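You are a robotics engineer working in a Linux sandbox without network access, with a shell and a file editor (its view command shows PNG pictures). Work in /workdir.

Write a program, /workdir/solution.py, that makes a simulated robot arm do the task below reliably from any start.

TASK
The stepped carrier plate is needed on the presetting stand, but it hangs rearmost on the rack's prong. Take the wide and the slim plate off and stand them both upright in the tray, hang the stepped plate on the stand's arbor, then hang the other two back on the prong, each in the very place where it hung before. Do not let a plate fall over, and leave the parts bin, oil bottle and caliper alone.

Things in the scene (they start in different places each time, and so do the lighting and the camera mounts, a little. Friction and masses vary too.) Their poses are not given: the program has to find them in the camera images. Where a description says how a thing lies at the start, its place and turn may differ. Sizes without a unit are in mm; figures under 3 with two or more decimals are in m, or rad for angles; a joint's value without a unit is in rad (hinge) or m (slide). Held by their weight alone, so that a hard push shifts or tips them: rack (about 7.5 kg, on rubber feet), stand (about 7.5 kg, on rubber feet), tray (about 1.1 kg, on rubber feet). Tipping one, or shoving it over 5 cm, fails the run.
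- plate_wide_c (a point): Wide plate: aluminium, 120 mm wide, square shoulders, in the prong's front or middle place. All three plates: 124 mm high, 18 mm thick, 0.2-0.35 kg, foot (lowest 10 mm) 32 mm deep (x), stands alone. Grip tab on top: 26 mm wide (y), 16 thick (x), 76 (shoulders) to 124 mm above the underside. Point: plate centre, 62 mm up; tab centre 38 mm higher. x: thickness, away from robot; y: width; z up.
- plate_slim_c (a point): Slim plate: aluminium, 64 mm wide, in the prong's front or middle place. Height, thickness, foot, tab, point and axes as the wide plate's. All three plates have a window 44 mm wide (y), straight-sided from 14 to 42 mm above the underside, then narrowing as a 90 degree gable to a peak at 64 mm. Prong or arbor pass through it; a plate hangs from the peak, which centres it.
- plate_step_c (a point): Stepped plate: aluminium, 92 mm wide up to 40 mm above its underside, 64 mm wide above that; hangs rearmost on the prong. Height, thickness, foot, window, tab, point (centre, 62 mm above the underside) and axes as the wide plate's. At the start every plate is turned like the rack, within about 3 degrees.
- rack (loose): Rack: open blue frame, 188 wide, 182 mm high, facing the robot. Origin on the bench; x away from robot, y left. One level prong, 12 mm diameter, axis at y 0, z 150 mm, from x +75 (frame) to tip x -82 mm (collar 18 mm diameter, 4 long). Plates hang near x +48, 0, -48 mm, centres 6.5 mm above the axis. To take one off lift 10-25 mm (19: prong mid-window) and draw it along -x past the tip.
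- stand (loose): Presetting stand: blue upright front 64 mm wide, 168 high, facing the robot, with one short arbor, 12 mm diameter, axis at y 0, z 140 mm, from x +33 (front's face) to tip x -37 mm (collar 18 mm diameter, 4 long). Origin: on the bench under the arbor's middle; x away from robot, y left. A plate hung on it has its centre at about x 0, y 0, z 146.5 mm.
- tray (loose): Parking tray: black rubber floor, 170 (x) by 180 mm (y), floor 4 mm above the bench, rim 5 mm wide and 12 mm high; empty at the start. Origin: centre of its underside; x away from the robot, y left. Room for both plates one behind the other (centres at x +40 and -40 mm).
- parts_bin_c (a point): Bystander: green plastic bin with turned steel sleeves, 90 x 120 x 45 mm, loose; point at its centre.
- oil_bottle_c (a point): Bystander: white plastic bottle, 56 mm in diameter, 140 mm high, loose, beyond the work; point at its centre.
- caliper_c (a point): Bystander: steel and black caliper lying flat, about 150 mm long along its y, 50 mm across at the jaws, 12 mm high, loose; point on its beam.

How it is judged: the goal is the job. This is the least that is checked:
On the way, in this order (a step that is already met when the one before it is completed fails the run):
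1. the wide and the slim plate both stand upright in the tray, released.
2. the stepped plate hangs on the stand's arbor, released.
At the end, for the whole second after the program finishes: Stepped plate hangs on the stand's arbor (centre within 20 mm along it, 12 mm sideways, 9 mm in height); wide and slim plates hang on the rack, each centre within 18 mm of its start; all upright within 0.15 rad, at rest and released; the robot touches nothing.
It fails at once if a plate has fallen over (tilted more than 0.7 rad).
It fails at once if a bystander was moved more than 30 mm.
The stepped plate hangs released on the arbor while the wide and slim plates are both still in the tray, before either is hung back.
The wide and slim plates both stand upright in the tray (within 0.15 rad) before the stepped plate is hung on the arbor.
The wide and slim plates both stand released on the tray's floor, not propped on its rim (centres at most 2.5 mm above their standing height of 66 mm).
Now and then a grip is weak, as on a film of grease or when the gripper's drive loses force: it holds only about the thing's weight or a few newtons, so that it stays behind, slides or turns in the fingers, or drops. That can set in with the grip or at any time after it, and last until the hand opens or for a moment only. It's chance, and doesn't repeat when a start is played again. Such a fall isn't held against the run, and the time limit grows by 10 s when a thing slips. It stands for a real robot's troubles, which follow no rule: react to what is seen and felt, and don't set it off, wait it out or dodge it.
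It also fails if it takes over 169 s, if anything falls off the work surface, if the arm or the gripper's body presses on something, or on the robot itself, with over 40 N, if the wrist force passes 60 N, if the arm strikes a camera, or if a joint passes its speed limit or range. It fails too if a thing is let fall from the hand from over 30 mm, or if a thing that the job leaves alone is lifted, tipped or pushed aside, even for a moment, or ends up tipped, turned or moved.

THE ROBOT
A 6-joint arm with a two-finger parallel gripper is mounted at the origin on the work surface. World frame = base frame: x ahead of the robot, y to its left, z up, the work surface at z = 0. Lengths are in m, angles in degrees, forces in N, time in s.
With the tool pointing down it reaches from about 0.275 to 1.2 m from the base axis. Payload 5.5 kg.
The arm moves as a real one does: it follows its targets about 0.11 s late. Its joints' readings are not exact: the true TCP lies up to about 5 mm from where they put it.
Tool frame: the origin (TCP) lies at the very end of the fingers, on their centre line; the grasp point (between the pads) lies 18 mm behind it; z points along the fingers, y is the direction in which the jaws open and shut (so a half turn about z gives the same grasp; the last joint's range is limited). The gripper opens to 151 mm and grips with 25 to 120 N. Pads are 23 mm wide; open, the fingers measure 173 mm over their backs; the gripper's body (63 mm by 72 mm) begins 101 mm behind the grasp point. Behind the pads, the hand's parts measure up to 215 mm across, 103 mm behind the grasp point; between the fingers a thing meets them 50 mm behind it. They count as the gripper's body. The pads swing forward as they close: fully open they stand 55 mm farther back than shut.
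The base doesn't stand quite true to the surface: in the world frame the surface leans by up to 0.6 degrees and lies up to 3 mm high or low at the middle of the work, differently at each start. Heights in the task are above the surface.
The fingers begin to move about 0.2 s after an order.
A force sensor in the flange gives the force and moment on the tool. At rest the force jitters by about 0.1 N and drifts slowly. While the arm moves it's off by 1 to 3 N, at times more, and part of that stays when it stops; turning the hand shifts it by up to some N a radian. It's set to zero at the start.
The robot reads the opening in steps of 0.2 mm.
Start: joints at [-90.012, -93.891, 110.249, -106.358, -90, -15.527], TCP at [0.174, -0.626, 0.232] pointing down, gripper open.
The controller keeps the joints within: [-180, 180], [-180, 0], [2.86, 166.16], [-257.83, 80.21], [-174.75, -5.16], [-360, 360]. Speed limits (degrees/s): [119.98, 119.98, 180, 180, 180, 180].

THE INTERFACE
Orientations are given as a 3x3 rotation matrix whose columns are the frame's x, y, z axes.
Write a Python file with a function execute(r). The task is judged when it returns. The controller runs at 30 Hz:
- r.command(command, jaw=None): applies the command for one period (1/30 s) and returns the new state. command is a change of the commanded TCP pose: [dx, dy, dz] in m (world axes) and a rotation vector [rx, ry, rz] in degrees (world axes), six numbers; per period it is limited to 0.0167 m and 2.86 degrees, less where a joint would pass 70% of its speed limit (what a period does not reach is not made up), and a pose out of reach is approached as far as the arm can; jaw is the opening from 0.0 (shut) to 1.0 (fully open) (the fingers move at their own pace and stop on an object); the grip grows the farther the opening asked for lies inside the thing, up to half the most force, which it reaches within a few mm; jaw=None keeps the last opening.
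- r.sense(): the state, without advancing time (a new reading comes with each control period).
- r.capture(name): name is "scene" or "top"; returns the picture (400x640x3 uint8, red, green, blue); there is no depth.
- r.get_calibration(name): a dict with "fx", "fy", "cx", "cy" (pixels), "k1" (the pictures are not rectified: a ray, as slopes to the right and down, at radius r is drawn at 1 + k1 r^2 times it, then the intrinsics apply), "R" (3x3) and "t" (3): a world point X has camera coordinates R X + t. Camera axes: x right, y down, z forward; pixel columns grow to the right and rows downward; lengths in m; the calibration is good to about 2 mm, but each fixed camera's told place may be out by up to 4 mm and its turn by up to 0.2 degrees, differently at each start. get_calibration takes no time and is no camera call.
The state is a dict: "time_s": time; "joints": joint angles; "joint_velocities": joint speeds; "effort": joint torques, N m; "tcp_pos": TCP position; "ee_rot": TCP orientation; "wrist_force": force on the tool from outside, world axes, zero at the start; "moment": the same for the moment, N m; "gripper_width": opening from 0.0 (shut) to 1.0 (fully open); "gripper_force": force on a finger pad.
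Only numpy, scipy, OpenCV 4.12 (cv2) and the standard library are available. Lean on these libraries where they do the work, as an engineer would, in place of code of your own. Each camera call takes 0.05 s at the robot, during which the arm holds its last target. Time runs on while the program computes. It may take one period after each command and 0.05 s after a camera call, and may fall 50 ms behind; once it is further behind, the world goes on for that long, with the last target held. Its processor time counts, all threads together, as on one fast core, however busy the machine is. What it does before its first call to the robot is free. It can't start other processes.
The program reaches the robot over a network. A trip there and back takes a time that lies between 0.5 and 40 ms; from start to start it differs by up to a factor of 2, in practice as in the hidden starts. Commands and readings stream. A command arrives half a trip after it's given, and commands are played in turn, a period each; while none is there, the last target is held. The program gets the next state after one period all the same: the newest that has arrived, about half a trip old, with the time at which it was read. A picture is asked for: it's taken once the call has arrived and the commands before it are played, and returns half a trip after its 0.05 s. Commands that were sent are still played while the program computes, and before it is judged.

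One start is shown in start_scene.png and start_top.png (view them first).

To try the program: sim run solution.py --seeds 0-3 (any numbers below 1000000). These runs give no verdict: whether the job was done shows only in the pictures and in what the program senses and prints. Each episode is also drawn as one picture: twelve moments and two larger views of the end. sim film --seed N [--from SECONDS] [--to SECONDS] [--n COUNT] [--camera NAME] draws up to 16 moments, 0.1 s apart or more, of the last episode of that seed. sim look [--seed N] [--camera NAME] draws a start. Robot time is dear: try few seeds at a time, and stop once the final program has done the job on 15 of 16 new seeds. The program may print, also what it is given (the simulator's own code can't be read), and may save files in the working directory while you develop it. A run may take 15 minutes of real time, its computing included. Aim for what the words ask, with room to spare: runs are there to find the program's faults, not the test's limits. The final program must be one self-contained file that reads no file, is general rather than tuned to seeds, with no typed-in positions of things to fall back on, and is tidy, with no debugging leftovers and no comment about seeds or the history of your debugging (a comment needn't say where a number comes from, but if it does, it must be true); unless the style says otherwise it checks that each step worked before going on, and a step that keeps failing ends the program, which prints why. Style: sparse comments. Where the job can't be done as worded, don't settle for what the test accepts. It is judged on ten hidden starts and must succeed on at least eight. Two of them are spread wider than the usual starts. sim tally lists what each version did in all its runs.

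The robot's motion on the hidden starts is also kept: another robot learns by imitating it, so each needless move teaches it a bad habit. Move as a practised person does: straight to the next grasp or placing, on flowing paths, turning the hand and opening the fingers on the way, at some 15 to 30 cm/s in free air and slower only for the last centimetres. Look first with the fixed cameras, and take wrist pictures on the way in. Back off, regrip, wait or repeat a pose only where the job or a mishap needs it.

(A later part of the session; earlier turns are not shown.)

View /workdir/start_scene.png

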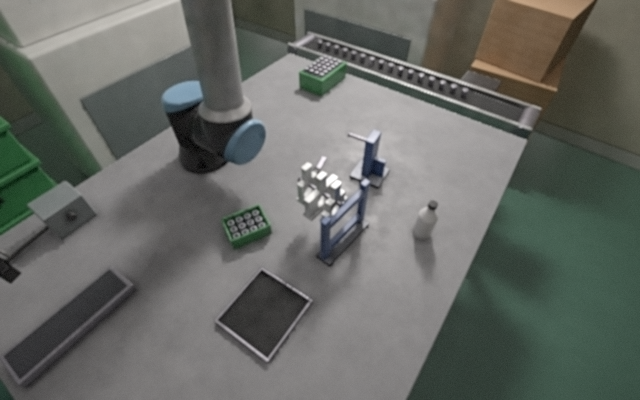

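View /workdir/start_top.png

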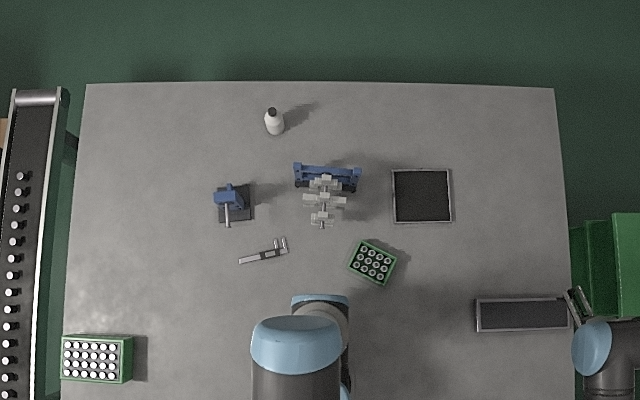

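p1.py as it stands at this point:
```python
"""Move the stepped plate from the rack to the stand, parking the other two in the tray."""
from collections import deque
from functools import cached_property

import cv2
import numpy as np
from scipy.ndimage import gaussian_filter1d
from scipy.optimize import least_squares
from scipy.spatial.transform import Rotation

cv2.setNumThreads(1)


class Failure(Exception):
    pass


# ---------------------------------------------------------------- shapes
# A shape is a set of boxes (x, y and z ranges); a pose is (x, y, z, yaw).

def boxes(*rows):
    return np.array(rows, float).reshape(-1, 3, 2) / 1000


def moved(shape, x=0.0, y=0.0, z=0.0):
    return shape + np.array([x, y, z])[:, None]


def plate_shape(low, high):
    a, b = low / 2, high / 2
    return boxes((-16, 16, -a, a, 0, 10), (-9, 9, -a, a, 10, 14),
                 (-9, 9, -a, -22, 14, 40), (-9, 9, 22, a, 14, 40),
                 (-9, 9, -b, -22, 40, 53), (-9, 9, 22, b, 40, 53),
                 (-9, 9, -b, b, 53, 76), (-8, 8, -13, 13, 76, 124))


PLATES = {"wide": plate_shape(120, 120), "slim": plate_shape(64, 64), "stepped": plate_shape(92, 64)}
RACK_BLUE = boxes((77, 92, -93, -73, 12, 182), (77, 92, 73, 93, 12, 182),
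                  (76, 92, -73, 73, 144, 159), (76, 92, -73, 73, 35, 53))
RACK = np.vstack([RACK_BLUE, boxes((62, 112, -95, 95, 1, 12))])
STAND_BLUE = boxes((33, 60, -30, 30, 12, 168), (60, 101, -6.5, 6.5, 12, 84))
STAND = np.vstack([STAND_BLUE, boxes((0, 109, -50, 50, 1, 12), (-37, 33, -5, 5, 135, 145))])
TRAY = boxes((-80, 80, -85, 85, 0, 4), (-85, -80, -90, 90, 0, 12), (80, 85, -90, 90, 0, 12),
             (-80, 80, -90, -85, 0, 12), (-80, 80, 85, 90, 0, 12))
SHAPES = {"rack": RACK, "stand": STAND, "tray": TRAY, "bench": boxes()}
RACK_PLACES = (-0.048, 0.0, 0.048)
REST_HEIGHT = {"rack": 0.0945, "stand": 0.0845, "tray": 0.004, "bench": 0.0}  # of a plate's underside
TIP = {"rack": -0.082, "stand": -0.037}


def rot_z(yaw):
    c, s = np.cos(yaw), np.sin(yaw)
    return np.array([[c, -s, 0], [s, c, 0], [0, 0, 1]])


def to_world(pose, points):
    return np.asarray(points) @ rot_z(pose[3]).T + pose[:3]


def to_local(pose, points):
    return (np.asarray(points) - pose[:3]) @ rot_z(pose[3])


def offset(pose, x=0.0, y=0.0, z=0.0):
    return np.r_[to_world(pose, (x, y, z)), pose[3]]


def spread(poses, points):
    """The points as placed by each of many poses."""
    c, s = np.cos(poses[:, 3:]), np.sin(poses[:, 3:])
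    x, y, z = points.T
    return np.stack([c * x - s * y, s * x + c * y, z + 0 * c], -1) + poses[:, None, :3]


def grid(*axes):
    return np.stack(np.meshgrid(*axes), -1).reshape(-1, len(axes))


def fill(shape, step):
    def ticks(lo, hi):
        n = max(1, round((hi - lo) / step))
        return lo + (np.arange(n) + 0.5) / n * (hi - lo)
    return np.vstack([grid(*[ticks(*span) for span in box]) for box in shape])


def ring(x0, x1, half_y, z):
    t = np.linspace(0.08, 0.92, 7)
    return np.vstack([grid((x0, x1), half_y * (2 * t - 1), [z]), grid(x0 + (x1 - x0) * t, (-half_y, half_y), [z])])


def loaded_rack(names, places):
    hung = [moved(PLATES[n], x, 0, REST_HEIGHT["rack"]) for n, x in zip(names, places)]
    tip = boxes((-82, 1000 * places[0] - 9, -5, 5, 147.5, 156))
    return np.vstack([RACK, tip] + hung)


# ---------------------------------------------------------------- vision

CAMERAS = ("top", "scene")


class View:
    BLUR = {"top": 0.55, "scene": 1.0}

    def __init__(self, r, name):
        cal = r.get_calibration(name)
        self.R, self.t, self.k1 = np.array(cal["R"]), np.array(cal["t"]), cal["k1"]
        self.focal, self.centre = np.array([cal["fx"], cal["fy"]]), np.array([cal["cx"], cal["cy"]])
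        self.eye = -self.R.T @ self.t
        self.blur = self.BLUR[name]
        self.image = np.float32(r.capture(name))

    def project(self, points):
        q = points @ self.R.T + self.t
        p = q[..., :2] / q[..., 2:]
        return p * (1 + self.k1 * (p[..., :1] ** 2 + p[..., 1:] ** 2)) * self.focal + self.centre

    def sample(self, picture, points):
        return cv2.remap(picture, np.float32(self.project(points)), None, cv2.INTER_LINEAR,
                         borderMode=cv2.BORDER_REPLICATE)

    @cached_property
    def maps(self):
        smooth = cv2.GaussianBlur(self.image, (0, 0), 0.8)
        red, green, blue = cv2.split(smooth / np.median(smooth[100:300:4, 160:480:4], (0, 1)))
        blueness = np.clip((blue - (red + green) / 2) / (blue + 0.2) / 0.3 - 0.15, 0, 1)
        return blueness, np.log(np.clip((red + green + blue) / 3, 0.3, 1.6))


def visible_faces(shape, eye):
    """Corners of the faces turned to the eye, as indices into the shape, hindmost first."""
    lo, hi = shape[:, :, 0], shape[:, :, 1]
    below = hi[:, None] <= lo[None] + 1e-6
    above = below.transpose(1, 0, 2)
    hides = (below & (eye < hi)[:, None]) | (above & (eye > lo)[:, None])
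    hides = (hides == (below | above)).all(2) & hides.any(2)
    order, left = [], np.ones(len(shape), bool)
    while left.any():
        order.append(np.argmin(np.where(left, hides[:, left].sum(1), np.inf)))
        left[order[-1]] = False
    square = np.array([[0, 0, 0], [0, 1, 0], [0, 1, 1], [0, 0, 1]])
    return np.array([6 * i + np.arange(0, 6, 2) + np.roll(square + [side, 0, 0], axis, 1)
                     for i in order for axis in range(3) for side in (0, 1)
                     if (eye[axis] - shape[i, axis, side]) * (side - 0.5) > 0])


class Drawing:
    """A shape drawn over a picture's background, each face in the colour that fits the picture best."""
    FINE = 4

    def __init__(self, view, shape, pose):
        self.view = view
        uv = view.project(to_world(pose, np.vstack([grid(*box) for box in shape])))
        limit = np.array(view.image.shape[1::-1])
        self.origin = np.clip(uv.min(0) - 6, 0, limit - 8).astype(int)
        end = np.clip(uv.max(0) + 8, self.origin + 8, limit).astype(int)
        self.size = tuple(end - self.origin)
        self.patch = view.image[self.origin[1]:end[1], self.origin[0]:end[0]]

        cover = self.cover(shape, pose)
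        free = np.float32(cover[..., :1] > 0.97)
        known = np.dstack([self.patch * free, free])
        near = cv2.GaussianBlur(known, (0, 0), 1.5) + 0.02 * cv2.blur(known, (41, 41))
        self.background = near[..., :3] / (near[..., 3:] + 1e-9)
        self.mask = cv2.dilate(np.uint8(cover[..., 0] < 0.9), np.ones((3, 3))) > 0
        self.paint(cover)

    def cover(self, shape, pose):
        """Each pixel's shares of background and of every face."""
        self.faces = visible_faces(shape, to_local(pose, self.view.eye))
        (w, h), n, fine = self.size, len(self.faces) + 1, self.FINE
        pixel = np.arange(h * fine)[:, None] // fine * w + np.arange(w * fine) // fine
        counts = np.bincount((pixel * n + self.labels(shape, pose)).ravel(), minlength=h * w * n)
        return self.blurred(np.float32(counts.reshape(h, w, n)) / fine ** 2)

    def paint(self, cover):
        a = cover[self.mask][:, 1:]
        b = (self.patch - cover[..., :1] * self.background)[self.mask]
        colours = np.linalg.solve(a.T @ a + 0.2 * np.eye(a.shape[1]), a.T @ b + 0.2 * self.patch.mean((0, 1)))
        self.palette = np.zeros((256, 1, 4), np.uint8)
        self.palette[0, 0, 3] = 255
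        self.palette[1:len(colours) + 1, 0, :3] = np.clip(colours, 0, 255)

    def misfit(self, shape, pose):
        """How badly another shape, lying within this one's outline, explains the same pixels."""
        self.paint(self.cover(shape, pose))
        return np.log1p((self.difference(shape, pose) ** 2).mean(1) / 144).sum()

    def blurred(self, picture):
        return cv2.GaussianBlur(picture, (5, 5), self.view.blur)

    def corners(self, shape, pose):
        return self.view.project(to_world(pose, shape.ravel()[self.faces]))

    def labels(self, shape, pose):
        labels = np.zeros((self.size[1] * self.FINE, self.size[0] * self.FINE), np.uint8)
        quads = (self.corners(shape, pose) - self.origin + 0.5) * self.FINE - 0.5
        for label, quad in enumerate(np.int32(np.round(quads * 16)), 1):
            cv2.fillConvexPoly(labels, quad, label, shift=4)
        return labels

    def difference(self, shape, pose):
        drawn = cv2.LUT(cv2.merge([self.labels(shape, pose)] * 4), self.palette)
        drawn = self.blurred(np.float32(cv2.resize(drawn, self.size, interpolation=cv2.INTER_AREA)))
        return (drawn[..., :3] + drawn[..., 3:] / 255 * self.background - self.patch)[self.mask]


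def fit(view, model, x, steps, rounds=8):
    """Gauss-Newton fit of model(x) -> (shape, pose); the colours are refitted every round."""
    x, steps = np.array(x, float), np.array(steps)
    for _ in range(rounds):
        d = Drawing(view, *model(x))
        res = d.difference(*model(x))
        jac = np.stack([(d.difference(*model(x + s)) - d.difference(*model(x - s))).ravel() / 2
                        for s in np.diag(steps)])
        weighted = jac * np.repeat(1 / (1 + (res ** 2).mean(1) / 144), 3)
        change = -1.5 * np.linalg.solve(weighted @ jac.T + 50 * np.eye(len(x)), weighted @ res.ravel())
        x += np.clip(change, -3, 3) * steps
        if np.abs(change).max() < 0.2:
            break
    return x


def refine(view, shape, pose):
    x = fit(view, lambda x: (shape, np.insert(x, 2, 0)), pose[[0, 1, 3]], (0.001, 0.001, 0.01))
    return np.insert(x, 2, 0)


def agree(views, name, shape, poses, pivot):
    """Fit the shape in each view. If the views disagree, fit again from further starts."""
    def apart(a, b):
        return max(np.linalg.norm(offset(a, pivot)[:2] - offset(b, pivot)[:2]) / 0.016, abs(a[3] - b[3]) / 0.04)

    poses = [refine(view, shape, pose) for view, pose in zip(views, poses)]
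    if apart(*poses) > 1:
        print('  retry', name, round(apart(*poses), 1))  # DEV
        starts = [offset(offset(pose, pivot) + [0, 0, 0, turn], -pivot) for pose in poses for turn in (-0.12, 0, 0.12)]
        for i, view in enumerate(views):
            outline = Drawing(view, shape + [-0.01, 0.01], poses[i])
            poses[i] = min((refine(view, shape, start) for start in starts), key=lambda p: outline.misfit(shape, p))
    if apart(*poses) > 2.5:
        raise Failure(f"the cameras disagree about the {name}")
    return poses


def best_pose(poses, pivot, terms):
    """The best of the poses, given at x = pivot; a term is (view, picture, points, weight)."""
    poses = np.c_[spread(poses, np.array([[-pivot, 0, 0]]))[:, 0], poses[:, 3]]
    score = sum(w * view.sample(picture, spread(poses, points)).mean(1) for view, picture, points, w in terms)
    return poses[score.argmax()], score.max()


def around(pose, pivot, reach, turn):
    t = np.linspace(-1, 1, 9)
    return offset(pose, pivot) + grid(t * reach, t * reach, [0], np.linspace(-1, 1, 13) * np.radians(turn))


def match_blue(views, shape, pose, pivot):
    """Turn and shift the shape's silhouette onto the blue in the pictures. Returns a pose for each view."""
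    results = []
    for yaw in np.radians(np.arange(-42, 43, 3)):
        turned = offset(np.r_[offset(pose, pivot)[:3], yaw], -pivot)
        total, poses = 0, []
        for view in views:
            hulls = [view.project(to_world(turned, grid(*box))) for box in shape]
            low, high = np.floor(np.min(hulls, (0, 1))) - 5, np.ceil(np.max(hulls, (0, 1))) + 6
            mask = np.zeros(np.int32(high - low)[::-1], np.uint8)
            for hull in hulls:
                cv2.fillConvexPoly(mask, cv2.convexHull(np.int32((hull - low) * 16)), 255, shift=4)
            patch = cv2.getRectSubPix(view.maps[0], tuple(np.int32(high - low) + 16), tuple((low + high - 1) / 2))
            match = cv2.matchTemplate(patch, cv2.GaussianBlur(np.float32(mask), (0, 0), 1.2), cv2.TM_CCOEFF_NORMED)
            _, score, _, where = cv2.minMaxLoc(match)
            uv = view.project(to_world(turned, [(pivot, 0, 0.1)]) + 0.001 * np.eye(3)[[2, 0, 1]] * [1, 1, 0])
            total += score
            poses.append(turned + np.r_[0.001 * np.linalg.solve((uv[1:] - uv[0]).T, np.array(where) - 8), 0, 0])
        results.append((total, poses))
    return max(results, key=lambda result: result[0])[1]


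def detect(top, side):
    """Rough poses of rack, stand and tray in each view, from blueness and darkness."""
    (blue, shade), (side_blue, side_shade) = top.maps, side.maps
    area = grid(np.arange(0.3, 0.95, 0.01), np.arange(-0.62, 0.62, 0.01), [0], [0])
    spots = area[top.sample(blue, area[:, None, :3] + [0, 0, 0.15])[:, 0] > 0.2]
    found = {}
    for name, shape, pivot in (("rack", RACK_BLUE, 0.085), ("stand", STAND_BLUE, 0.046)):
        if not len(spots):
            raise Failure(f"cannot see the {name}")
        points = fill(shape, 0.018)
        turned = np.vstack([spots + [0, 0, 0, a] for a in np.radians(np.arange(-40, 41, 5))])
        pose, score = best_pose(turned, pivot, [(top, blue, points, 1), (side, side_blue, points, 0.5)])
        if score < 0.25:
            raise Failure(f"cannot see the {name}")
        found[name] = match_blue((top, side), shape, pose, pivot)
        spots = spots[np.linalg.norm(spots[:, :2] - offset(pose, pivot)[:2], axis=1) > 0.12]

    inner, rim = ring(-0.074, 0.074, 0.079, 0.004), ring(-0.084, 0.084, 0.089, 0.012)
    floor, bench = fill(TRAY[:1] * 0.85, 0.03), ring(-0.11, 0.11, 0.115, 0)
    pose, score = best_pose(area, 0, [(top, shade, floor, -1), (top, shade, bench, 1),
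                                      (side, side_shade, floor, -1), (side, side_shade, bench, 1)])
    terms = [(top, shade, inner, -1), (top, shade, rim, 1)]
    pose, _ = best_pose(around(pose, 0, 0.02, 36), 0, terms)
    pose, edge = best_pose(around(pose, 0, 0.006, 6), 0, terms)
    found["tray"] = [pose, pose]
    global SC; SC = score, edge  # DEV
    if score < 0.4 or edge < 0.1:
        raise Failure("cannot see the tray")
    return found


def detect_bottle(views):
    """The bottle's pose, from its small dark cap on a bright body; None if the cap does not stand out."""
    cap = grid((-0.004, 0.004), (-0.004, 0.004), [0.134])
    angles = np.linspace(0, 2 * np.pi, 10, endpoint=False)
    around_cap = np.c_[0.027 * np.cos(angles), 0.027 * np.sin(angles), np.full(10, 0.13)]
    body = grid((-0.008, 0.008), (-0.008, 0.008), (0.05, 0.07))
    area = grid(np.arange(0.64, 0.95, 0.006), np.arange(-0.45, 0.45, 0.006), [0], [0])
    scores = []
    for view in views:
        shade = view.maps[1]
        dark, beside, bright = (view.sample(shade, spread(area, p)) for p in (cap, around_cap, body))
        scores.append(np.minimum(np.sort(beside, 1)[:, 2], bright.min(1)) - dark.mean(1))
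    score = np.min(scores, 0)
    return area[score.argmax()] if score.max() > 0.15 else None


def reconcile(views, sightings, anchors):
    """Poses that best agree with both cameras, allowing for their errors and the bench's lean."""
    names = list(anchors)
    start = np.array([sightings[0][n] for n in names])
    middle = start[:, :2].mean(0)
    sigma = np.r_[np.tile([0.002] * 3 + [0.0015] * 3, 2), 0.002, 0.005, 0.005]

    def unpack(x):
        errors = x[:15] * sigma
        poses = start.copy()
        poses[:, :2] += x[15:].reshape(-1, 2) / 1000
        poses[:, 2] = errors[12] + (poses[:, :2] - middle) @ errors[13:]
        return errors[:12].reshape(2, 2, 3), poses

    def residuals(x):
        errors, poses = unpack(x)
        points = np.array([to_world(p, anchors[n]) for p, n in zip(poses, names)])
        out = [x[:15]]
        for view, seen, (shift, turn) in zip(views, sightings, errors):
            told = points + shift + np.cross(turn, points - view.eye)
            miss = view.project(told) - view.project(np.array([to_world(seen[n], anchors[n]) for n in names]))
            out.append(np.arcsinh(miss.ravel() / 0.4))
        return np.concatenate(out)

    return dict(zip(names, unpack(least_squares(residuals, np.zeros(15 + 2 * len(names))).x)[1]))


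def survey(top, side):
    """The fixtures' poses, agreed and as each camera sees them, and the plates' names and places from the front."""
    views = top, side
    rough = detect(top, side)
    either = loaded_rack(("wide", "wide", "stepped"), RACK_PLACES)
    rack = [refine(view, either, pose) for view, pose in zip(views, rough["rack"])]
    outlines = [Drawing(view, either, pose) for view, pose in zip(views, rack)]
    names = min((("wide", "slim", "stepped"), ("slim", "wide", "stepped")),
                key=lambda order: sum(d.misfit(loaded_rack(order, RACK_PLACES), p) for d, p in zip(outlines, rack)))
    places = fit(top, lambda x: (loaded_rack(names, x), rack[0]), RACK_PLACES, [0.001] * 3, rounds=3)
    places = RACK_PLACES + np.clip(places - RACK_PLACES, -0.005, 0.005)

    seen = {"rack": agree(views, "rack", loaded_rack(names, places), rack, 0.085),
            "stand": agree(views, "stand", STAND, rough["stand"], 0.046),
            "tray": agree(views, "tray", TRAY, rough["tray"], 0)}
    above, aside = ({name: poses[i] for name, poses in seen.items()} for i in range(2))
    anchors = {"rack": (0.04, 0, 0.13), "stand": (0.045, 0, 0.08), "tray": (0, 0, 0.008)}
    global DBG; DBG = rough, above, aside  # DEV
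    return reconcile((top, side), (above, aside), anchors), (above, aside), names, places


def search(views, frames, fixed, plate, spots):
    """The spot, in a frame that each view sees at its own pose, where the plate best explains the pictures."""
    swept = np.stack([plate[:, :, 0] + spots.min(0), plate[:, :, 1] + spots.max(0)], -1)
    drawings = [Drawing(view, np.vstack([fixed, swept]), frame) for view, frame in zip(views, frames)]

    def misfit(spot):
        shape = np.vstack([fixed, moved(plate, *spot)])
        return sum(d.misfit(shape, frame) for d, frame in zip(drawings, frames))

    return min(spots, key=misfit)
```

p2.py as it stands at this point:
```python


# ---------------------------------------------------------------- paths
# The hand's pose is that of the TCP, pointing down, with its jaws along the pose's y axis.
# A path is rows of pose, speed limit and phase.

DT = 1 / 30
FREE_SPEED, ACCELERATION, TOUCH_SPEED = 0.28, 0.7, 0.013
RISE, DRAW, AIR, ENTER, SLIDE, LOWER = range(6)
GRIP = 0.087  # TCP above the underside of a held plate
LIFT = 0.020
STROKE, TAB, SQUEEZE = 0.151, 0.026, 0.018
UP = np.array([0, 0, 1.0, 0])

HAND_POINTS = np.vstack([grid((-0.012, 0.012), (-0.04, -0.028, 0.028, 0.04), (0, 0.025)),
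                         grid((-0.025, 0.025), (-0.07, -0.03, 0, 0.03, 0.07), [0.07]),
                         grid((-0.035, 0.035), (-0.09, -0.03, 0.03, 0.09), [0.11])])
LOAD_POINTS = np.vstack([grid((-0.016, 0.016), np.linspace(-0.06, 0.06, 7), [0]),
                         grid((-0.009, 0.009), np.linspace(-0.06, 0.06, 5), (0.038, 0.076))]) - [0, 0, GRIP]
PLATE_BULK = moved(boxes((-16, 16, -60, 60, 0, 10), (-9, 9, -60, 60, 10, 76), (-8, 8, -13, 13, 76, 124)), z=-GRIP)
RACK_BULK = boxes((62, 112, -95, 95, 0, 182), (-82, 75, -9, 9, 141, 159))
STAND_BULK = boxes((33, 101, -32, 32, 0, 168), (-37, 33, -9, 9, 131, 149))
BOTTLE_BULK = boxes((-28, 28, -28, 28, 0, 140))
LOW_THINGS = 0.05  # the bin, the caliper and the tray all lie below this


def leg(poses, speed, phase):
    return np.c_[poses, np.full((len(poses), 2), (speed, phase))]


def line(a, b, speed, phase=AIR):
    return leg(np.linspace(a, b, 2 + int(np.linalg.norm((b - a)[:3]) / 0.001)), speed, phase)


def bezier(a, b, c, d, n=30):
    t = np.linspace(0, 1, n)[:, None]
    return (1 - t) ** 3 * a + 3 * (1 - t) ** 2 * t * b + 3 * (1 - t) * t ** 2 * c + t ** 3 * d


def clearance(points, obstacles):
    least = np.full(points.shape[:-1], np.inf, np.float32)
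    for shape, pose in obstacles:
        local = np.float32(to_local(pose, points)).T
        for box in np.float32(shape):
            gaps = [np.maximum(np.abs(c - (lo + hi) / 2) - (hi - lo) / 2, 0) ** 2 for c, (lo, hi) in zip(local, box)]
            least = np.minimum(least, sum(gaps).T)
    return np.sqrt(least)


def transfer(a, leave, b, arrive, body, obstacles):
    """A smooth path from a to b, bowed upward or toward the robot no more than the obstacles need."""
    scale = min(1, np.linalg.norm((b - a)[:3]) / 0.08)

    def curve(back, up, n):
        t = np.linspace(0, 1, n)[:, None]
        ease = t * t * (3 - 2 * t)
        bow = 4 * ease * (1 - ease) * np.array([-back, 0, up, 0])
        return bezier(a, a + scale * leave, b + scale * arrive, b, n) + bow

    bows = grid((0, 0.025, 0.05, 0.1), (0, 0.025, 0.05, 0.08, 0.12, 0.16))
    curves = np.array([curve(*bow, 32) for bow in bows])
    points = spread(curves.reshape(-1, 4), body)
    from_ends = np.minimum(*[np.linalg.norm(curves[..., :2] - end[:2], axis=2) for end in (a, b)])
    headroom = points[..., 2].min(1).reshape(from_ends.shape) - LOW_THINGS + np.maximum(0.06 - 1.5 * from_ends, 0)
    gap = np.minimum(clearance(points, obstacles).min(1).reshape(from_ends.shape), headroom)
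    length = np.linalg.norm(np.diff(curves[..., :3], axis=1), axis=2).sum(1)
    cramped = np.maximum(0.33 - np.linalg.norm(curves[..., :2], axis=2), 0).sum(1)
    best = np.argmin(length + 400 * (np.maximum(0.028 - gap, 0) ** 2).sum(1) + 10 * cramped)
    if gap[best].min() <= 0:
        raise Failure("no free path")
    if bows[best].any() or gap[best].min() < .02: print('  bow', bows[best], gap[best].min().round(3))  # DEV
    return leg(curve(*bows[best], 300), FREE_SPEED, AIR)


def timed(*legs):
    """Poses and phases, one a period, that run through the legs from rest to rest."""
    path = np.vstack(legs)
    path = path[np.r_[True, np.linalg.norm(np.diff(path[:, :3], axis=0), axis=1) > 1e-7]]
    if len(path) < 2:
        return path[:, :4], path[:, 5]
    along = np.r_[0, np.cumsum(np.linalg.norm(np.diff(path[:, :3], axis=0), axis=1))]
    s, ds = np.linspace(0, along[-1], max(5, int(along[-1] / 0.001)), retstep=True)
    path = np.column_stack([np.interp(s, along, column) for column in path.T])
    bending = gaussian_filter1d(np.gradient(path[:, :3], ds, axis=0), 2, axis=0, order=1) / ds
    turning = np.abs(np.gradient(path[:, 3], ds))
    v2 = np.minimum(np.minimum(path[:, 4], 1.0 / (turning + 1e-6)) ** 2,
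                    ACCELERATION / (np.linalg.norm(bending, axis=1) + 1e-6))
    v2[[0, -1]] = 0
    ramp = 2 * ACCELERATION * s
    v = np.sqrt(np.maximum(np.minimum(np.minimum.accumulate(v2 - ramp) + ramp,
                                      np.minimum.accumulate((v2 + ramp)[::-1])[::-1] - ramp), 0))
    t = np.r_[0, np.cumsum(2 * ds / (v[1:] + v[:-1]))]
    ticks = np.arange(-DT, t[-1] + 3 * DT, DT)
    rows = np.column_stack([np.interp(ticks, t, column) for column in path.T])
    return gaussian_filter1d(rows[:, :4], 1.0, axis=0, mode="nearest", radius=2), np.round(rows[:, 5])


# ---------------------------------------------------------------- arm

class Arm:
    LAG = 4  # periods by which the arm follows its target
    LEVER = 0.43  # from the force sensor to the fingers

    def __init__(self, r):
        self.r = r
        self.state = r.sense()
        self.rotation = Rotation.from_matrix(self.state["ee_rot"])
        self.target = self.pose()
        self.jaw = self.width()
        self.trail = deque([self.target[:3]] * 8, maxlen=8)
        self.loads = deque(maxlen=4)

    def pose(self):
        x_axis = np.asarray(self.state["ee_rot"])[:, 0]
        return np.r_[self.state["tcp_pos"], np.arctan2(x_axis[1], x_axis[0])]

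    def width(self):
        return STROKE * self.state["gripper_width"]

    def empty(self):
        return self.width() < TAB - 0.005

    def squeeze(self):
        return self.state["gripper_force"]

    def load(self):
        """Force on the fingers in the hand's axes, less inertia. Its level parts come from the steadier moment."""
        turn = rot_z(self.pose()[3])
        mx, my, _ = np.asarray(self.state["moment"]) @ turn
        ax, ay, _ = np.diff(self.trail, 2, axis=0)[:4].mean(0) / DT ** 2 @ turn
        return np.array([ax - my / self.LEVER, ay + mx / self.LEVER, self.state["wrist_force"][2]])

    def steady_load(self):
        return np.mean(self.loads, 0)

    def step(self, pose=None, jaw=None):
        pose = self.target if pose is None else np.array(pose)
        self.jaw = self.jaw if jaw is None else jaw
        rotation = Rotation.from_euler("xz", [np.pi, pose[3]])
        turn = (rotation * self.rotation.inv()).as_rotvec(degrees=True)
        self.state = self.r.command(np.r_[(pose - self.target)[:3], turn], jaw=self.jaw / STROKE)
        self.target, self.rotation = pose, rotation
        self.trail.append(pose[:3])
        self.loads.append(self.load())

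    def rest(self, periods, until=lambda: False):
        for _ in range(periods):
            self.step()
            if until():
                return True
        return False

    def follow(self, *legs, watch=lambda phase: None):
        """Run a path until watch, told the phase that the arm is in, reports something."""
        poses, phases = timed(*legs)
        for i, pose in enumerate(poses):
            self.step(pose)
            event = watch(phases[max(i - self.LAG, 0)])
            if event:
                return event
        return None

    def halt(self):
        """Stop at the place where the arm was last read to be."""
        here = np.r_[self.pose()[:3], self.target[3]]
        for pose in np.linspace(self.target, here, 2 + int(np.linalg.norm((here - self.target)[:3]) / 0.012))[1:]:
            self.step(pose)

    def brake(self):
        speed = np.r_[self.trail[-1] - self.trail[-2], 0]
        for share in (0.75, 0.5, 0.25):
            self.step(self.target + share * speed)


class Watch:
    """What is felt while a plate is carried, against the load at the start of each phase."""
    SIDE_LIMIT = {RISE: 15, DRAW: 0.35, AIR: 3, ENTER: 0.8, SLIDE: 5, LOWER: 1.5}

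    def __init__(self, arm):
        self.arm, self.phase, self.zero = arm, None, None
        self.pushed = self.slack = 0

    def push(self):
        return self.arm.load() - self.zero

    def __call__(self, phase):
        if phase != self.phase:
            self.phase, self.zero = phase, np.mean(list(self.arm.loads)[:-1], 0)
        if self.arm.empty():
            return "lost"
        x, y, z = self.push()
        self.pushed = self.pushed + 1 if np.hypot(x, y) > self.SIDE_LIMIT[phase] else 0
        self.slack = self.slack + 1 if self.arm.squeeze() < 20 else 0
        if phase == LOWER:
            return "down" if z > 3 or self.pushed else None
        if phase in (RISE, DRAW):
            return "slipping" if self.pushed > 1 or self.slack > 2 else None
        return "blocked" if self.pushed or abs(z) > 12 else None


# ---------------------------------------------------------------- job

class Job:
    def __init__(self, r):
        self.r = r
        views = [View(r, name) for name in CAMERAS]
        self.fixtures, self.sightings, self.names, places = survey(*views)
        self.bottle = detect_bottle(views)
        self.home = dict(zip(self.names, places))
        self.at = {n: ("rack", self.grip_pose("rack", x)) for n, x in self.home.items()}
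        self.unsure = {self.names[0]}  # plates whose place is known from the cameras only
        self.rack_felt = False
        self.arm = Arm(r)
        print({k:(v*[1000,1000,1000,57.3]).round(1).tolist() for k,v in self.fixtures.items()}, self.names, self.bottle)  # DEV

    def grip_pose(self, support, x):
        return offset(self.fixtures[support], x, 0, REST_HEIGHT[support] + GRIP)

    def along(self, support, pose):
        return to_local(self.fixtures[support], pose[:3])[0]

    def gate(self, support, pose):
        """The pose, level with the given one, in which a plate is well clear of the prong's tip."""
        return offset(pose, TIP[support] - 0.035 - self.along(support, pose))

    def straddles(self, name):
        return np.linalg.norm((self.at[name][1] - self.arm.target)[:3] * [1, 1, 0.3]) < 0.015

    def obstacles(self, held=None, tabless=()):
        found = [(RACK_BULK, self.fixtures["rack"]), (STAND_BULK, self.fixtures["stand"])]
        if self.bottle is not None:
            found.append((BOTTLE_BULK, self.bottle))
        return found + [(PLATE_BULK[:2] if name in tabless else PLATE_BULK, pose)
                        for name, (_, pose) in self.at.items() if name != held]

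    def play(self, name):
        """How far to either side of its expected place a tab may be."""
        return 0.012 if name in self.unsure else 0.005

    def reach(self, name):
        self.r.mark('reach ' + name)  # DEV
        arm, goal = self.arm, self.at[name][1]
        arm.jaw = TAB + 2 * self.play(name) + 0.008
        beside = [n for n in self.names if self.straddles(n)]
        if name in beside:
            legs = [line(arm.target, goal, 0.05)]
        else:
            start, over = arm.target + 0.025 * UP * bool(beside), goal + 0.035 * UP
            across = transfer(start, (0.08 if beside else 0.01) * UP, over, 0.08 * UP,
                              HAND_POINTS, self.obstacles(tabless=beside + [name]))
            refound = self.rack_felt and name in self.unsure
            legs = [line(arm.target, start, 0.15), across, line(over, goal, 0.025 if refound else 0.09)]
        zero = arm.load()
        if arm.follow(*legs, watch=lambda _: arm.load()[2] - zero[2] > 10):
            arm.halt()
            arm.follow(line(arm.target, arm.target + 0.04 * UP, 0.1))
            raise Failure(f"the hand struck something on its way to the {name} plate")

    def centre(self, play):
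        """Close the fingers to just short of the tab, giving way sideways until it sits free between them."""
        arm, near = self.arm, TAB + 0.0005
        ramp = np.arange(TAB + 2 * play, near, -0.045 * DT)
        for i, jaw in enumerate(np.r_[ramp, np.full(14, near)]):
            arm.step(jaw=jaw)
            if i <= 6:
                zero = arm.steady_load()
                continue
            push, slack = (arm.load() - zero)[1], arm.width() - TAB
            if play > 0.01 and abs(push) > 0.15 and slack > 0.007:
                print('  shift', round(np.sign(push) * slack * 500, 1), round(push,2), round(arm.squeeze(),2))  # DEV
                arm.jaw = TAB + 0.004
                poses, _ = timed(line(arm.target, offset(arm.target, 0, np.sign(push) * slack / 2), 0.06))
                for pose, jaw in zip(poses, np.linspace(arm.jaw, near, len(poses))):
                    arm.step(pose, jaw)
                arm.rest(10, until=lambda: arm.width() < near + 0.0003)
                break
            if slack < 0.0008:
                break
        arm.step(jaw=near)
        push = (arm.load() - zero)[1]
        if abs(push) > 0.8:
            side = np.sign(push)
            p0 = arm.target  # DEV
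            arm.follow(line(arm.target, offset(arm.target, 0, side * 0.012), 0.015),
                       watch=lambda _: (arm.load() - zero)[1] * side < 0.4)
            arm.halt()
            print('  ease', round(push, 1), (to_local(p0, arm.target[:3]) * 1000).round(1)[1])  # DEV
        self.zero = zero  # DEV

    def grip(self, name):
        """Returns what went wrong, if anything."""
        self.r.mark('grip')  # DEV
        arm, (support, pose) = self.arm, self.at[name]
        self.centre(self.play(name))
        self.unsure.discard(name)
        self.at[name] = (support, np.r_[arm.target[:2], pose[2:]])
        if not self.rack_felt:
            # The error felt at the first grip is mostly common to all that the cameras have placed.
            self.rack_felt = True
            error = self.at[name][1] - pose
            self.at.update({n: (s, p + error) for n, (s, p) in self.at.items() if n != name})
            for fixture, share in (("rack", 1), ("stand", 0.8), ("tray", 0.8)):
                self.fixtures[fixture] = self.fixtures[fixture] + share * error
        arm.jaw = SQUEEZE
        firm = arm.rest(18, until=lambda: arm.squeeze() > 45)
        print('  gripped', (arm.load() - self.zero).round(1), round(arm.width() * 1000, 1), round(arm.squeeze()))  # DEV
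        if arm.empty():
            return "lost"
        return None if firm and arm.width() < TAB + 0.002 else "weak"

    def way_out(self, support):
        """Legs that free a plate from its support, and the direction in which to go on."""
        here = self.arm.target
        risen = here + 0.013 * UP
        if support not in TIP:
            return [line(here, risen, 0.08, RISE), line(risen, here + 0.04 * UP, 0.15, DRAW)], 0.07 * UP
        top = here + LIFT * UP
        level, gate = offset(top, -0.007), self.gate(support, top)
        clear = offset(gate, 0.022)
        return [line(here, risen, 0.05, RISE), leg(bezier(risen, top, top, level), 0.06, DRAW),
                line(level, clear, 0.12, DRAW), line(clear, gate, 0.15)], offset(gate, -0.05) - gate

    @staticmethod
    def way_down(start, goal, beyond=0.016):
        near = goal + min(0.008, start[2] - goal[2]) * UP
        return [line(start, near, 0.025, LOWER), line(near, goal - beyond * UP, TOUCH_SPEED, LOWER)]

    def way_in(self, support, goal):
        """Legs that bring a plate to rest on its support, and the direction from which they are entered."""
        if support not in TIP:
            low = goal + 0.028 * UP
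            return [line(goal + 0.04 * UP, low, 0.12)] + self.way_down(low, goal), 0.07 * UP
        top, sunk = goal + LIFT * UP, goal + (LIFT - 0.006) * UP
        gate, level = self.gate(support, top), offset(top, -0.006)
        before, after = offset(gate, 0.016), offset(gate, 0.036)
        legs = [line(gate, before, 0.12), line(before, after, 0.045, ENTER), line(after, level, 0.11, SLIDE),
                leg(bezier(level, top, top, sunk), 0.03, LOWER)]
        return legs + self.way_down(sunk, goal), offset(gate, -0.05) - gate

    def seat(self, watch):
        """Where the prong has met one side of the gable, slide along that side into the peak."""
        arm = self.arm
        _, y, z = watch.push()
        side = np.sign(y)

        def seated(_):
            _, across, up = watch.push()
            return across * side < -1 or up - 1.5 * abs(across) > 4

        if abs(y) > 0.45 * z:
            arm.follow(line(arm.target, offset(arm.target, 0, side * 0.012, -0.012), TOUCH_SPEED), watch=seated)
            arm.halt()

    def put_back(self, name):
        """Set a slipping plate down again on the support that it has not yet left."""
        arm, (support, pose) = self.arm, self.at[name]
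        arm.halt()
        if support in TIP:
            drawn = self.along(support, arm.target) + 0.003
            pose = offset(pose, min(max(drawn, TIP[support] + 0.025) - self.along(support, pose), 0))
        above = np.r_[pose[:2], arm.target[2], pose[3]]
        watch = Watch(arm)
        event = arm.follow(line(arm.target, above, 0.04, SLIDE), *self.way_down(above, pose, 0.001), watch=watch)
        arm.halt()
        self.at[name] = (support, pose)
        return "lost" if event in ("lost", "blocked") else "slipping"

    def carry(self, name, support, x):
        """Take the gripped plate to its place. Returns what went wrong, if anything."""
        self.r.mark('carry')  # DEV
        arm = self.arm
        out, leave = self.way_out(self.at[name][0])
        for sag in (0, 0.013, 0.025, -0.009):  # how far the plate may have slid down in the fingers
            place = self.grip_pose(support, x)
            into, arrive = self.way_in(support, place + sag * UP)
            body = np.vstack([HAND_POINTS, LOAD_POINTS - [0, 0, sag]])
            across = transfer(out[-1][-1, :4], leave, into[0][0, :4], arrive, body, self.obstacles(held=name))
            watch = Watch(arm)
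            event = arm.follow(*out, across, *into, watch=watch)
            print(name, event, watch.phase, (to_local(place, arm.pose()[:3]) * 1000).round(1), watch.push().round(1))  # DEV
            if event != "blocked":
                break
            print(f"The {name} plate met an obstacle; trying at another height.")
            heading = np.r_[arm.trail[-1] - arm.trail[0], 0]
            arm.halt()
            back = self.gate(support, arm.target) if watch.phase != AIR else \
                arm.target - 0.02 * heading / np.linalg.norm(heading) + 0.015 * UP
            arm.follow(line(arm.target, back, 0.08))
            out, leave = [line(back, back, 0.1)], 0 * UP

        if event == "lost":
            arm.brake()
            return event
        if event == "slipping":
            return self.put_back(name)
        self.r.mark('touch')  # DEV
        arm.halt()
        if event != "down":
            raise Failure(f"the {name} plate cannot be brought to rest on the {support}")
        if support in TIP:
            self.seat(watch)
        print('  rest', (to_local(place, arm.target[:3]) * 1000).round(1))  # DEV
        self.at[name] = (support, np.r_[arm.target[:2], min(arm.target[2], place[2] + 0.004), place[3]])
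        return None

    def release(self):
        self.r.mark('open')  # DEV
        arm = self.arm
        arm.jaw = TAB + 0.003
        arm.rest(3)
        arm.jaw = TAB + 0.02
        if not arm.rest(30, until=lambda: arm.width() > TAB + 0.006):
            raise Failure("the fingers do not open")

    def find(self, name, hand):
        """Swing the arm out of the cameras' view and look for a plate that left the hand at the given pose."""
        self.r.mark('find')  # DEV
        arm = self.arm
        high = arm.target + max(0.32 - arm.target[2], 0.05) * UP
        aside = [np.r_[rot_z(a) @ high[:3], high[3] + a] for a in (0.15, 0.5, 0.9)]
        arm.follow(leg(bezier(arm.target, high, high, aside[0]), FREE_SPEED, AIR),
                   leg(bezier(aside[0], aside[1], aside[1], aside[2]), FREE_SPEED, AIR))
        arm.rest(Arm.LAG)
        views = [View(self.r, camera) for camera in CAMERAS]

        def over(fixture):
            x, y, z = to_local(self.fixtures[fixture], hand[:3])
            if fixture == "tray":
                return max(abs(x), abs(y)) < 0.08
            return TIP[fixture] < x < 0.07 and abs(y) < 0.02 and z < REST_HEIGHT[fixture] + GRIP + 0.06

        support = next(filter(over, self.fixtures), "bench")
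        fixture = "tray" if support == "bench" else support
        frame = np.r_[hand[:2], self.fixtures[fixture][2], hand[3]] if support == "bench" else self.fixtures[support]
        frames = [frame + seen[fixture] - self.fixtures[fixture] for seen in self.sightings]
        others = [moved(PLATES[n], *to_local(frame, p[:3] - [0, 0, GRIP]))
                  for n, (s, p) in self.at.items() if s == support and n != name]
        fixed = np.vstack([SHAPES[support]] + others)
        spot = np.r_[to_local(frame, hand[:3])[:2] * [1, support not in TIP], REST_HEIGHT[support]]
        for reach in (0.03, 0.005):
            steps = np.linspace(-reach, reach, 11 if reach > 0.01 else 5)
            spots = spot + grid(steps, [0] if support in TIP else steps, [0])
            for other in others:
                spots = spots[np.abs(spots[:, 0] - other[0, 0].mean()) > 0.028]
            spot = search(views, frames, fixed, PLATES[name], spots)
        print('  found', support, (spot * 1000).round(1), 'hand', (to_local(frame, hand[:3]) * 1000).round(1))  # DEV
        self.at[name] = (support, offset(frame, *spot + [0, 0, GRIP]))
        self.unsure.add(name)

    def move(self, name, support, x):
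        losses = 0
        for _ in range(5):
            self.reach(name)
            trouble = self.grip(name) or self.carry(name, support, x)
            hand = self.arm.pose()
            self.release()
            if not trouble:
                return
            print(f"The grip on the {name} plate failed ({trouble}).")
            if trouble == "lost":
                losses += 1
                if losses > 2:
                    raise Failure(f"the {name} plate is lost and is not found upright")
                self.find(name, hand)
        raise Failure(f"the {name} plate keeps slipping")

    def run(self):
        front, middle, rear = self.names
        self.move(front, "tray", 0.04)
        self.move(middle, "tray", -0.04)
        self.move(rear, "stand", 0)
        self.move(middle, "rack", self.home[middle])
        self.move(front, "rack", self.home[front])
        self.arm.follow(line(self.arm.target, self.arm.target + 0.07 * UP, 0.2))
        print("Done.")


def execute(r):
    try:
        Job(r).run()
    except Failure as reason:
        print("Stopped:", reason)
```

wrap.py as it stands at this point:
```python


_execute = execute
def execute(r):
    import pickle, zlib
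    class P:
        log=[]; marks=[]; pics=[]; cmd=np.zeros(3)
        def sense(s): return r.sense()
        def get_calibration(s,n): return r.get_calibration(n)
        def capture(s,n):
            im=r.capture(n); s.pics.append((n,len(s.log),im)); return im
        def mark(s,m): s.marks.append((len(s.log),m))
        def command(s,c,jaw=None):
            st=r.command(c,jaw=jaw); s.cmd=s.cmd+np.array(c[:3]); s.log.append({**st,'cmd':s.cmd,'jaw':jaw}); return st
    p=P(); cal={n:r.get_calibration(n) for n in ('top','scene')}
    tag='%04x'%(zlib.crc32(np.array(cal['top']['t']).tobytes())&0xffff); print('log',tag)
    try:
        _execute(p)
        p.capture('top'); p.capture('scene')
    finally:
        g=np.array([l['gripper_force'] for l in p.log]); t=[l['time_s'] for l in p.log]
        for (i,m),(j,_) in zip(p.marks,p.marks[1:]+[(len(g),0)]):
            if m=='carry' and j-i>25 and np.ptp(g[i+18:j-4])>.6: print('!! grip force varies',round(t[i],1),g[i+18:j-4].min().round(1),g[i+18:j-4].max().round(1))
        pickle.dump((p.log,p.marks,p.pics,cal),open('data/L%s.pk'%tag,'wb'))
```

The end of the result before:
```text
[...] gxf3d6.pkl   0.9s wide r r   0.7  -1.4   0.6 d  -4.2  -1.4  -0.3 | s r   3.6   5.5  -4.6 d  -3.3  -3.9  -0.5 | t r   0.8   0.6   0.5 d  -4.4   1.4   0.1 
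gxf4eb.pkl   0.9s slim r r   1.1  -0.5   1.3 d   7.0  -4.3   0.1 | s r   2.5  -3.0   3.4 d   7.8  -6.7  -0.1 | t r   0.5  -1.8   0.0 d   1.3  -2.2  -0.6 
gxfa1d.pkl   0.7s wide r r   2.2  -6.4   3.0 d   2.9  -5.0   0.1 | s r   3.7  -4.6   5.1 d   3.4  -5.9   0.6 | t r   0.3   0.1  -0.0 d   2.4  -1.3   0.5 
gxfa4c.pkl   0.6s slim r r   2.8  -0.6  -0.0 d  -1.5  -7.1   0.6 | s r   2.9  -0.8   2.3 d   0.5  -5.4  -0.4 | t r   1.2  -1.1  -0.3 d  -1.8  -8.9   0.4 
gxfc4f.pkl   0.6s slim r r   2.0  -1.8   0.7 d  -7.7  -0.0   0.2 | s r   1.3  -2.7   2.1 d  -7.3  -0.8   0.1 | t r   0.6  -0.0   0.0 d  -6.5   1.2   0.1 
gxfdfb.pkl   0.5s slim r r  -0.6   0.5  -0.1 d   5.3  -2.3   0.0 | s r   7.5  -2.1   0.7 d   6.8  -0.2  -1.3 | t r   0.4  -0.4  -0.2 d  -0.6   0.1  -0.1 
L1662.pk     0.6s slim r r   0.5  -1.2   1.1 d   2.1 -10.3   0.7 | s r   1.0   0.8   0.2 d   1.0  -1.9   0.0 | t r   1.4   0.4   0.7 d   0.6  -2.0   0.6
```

```bash
cd /workdir; python3 - <<'E'
s=open('p1.py').read()
s=s.replace("out.append(np.arcsinh(miss.ravel() / 0.4))","miss = miss.ravel() / 0.35\n            out.append(miss / (1 + miss ** 2 / 4) ** 0.25)")
s=s.replace("/ 0.016, abs(a[3] - b[3]) / 0.04)","/ 0.02, abs(a[3] - b[3]) / 0.04)").replace("rounds=8","rounds=12")
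open('p1.py','w').write(s)
s=open('p2.py').read()
s=s.replace('''    def follow(self, *legs, watch=lambda phase: None):
        """Run a path until watch, told the phase that the arm is in, reports something."""
        poses, phases = timed(*legs)
        for i, pose in enumerate(poses):
            self.step(pose)
''','''    def follow(self, *legs, watch=lambda phase: None, higher=lambda: 0):
        """Run a path, raised by higher(), until watch, told the phase that the arm is in, reports something."""
        poses, phases = timed(*legs)
        raised = 0
        for i, pose in enumerate(poses):
            raised += 0.2 * (higher() - raised)
            self.step(pose + raised * UP)
''')
s=s.replace("        self.pushed = self.slack = 0\n","        self.pushed = self.slack = 0\n        self.sag = 0  # guess at how far the plate slid while the grip was slack\n")
s=s.replace('''        self.slack = self.slack + 1 if self.arm.squeeze() < 20 else 0
''','''        self.slack = self.slack + 1 if self.arm.squeeze() < 40 else 0
        if self.slack and phase != LOWER:
            self.sag = min(self.sag + 0.003, 0.009)
''').replace("self.slack > 2","self.slack > 4")
s=s.replace("event = arm.follow(*out, across, *into, watch=watch)","event = arm.follow(*out, across, *into, watch=watch, higher=lambda: watch.sag)")
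s=s.replace("*self.way_down(above, pose, 0.001), watch=watch)","line(above, pose, TOUCH_SPEED, LOWER), watch=watch)")
s=s.replace("def way_down(start, goal, beyond=0.016):\n        near = goal + min(0.008, start[2] - goal[2]) * UP","def way_down(start, goal):\n        near = goal + 0.008 * UP").replace("goal - beyond * UP","goal - 0.02 * UP")
s=s.replace("watch.push().round(1))  # DEV","watch.push().round(1), watch.sag or '')  # DEV")
open('p2.py','w').write(s)
w=open('wrap.py').read()
w=w.replace("            st=r.command(c,jaw=jaw);","""            car=[i for i,m in s.marks if m=='carry']; fake=False
            for n,d,k in FAULTS.get(tag,()):
                if len(car)>n:
                    q=len(s.log)-car[n]-d
                    if 0<=q<k and jaw<.15: jaw=.0263/.151
                    if 0<=q<k+10: fake=True
            st=r.command(c,jaw=jaw)
            if fake and st['gripper_width']>.15 and st['gripper_width']<.18: st={**st,'gripper_force':60.,'gripper_width':.16}
           """).replace("\n\n_execute","\nFAULTS={}\n_execute",1)
open('wrap.py','w').write(w)
E
sed -n 1,25p wrap.py; cat p1.py p2.py wrap.py > dev.py; sim run dev.py --seeds 12,103,110,105 | grep -v drawn
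```

```text

FAULTS={}
_execute = execute
def execute(r):
    import pickle, zlib
    class P:
        log=[]; marks=[]; pics=[]; cmd=np.zeros(3)
        def sense(s): return r.sense()
        def get_calibration(s,n): return r.get_calibration(n)
        def capture(s,n):
            im=r.capture(n); s.pics.append((n,len(s.log),im)); return im
        def mark(s,m): s.marks.append((len(s.log),m))
        def command(s,c,jaw=None):
            car=[i for i,m in s.marks if m=='carry']; fake=False
            for n,d,k in FAULTS.get(tag,()):
                if len(car)>n:
                    q=len(s.log)-car[n]-d
                    if 0<=q<k and jaw<.15: jaw=.0263/.151
                    if 0<=q<k+10: fake=True
            st=r.command(c,jaw=jaw)
            if fake and st['gripper_width']>.15 and st['gripper_width']<.18: st={**st,'gripper_force':60.,'gripper_width':.16}
            s.cmd=s.cmd+np.array(c[:3]); s.log.append({**st,'cmd':s.cmd,'jaw':jaw}); return st
    p=P(); cal={n:r.get_calibration(n) for n in ('top','scene')}
    tag='%04x'%(zlib.crc32(np.array(cal['top']['t']).tobytes())&0xffff); print('log',tag)
    try:
seed 12: ran (49.58 s, 0.55 s of it while the program computed)
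  peaks (forces smoothed over 0.04 s; joint_speed as a share of its limit): {'wrist_N': 20.33, 'joint_speed': 0.35}
  printed:
    log 1662
    {'rack': [600.8, 302.3, -2.1, 13.9], 'stand': [510.2, -356.3, 0.1, -6.2], 'tray': [670.0, 13.3, -1.1, 0.3]} ('slim', 'wide', 'stepped') [0.778 0.18  0.    0.   ]
      ease -3.2 -2.8
      gripped [-2.2 -1.2  5.9] 24.6 45
      bow [0.025 0.   ] 0.025
    slim down 5.0 [-0.2  0.1  2.7] [-0.   0.6  6.7] 
      rest [-0.2  0.1  2.7]
      gripped [-0.5 -1.2  3.9] 24.3 60
    wide down 5.0 [-0.1 -0.1  1.4] [-2.2 -0.2 11.9] 
      rest [-0.1 -0.1  1.4]
      ease -0.9 -0.4
      gripped [-2.2 -1.1  9.1] 24.6 45
    stepped down 5.0 [-0.1  0.   3.1] [-0.2 -1.7  2.3] 
      rest [-0.  -2.9  0.4]
      gripped [-2.9  2.5 14.6] 24.8 45
    wide down 5.0 [-0.2 -0.   1.3] [-0.4 -2.   2.8] 
      rest [ 0.  -0.3  0.7]
      gripped [-1.7  1.2 12.4] 24.8 45
      bow [0.025 0.   ] 0.025
    slim down 5.0 [-0.2 -0.   1.5] [-0.3 -1.5  1.9] 
      rest [-0.2 -0.7  0.8]
    Done.
seed 103: ran (52.78 s, 0.64 s of it while the program computed)
  peaks (forces smoothed over 0.04 s; joint_speed as a share of its limit): {'wrist_N': 20.18, 'joint_speed': 0.37}
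  printed:
    log 3640
    {'rack': [539.3, 206.2, -2.5, -21.3], 'stand': [682.4, -93.0, -2.2, 2.4], 'tray': [473.7, -199.8, -1.4, 4.1]} ('slim', 'wide', 'stepped') [0.736 0.126 0.    0.   ]
      ease -2.4 -0.6
      gripped [-2.  -4.6  3.3] 24.1 61
      bow [0.025 0.   ] 0.025
    slim down 5.0 [-0.2  0.2  0.3] [-0.  -0.4  4.8] 
      rest [-0.2  0.2  0.3]
      ease -2.2 -1.2
      gripped [-3.3 -3.9  7. ] 24.1 60
    wide down 5.0 [-0.1  0.  -0.9] [0.  0.3 9. ] 
      rest [-0.1  0.  -0.9]
      ease -3.5 -1.6
      gripped [-2.8 -4.6  9.6] 24.1 60
      bow [0.05 0.  ] 0.026
    stepped down 5.0 [-0.1 -0.  10.5] [-0.1 -1.7  2.4] 0.009
      rest [-0.2 -6.   4.6]
      ease -1.4 -0.4
      gripped [-1.4  5.9 14.7] 24.3 59
      bow [0.025 0.   ] 0.025
    wide down 5.0 [-0.2 -0.1  3. ] [-0.2 -1.8  2.4] 
      rest [-0.3 -2.1  1. ]
      ease -1.2 -1.1
      gripped [-0.7  3.4 10.8] 24.3 60
      bow [0.025 0.   ] 0.025
    slim down 5.0 [-0.2 -0.2  2.6] [-0.6 -2.4  3.6] 
      rest [-0.2 -1.6  1.1]
    Done.
    !! grip force varies 25.0 18.6 65.3
seed 110: ran (56.58 s, 0.76 s of it while the program computed)
  peaks (forces smoothed over 0.04 s; joint_speed as a share of its limit): {'wrist_N': 13.63, 'joint_speed': 0.43}
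  printed:
    log e1dc
    {'rack': [493.0, 369.6, -2.2, 16.3], 'stand': [510.7, 0.7, -1.3, 4.1], 'tray': [594.0, -189.8, -0.8, -4.3]} ('slim', 'wide', 'stepped') [0.79 0.12 0.   0.  ]
      ease -3.2 -2.0
      gripped [-2.5 -2.2  4. ] 24.1 61
      bow [0.   0.16] 0.021
    slim down 5.0 [-0.2  0.1  0.6] [-0.  -0.4  8.3] 
      rest [-0.2  0.1  0.6]
      ease -1.2 -0.6
      gripped [-2.8 -2.2  6.4] 24.1 60
      bow [0.1   0.025] 0.023
    wide down 5.0 [-0.1 -0.  -1. ] [-0.1 -0.5  8. ] 
      rest [-0.1 -0.  -1. ]
      bow [0.    0.025] 0.034
      ease -2.4 -1.2
      gripped [-2.3 -2.2  7.3] 24.1 60
    stepped down 5.0 [-0.2  0.1 -0.5] [-0.3 -1.6  2.9] 
      rest [-0.2 -1.1 -1.5]
      ease -1.3 -0.4
      gripped [-1.7  3.6 12.1] 24.1 60
      bow [0.1  0.05] 0.008
    wide down 5.0 [-0.2 -0.   2.5] [-0.2 -1.7  2.6] 
      rest [-0.2 -1.5  1.1]
      ease -0.9 -0.4
      gripped [-1.2  1.9  9.5] 24.1 60
      bow [0.   0.16] 0.021
    slim down 5.0 [-0.2 -0.1  1.9] [-0.6 -2.1  2.5] 
      rest [-0.2 -0.8  1.2]
    Done.
seed 105: ran (55.1 s, 0.58 s of it while the program computed)
  peaks (forces smoothed over 0.04 s; joint_speed as a share of its limit): {'wrist_N': 14.6, 'joint_speed': 0.3}
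  printed:
    log c3e9
    {'rack': [519.3, -366.6, 1.2, -18.8], 'stand': [655.5, -96.6, 1.1, 4.9], 'tray': [624.2, 290.0, 0.7, 3.6]} ('wide', 'slim', 'stepped') [0.79  0.108 0.    0.   ]
      ease -6.2 -5.4
      gripped [-1.3  0.1  2.3] 24.1 61
      bow [0.    0.025] 0.026
    wide down 5.0 [-0.2 -0.1  0.6] [-0.4 -2.4  8.8] 
      rest [-0.2 -0.1  0.6]
      gripped [-1.7  0.7  5.1] 24.3 60
      bow [0.    0.025] 0.026
    slim down 5.0 [-0.2 -0.1  0.7] [-0.9 -1.7 10.8] 
      rest [-0.2 -0.1  0.7]
      gripped [-1.4  0.9  6. ] 24.3 60
    stepped down 5.0 [-0.2  0.1  4.1] [0.  1.6 2.6] 
      rest [-0.2  4.   0.3]
      ease -1.0 -0.4
      gripped [-1.2 -0.7  6.8] 24.3 60
    slim down 5.0 [-0.2  0.   1.4] [-0.3 -1.7  2.4] 
      rest [-0.2 -0.5  1. ]
      gripped [-1.1 -0.8  6.8] 24.3 60
    wide down 5.0 [-0.1 -0.   1.4] [-0.2 -1.7  1.8] 
      rest [-0.1 -0.7  0.8]
    Done.
4 run
```

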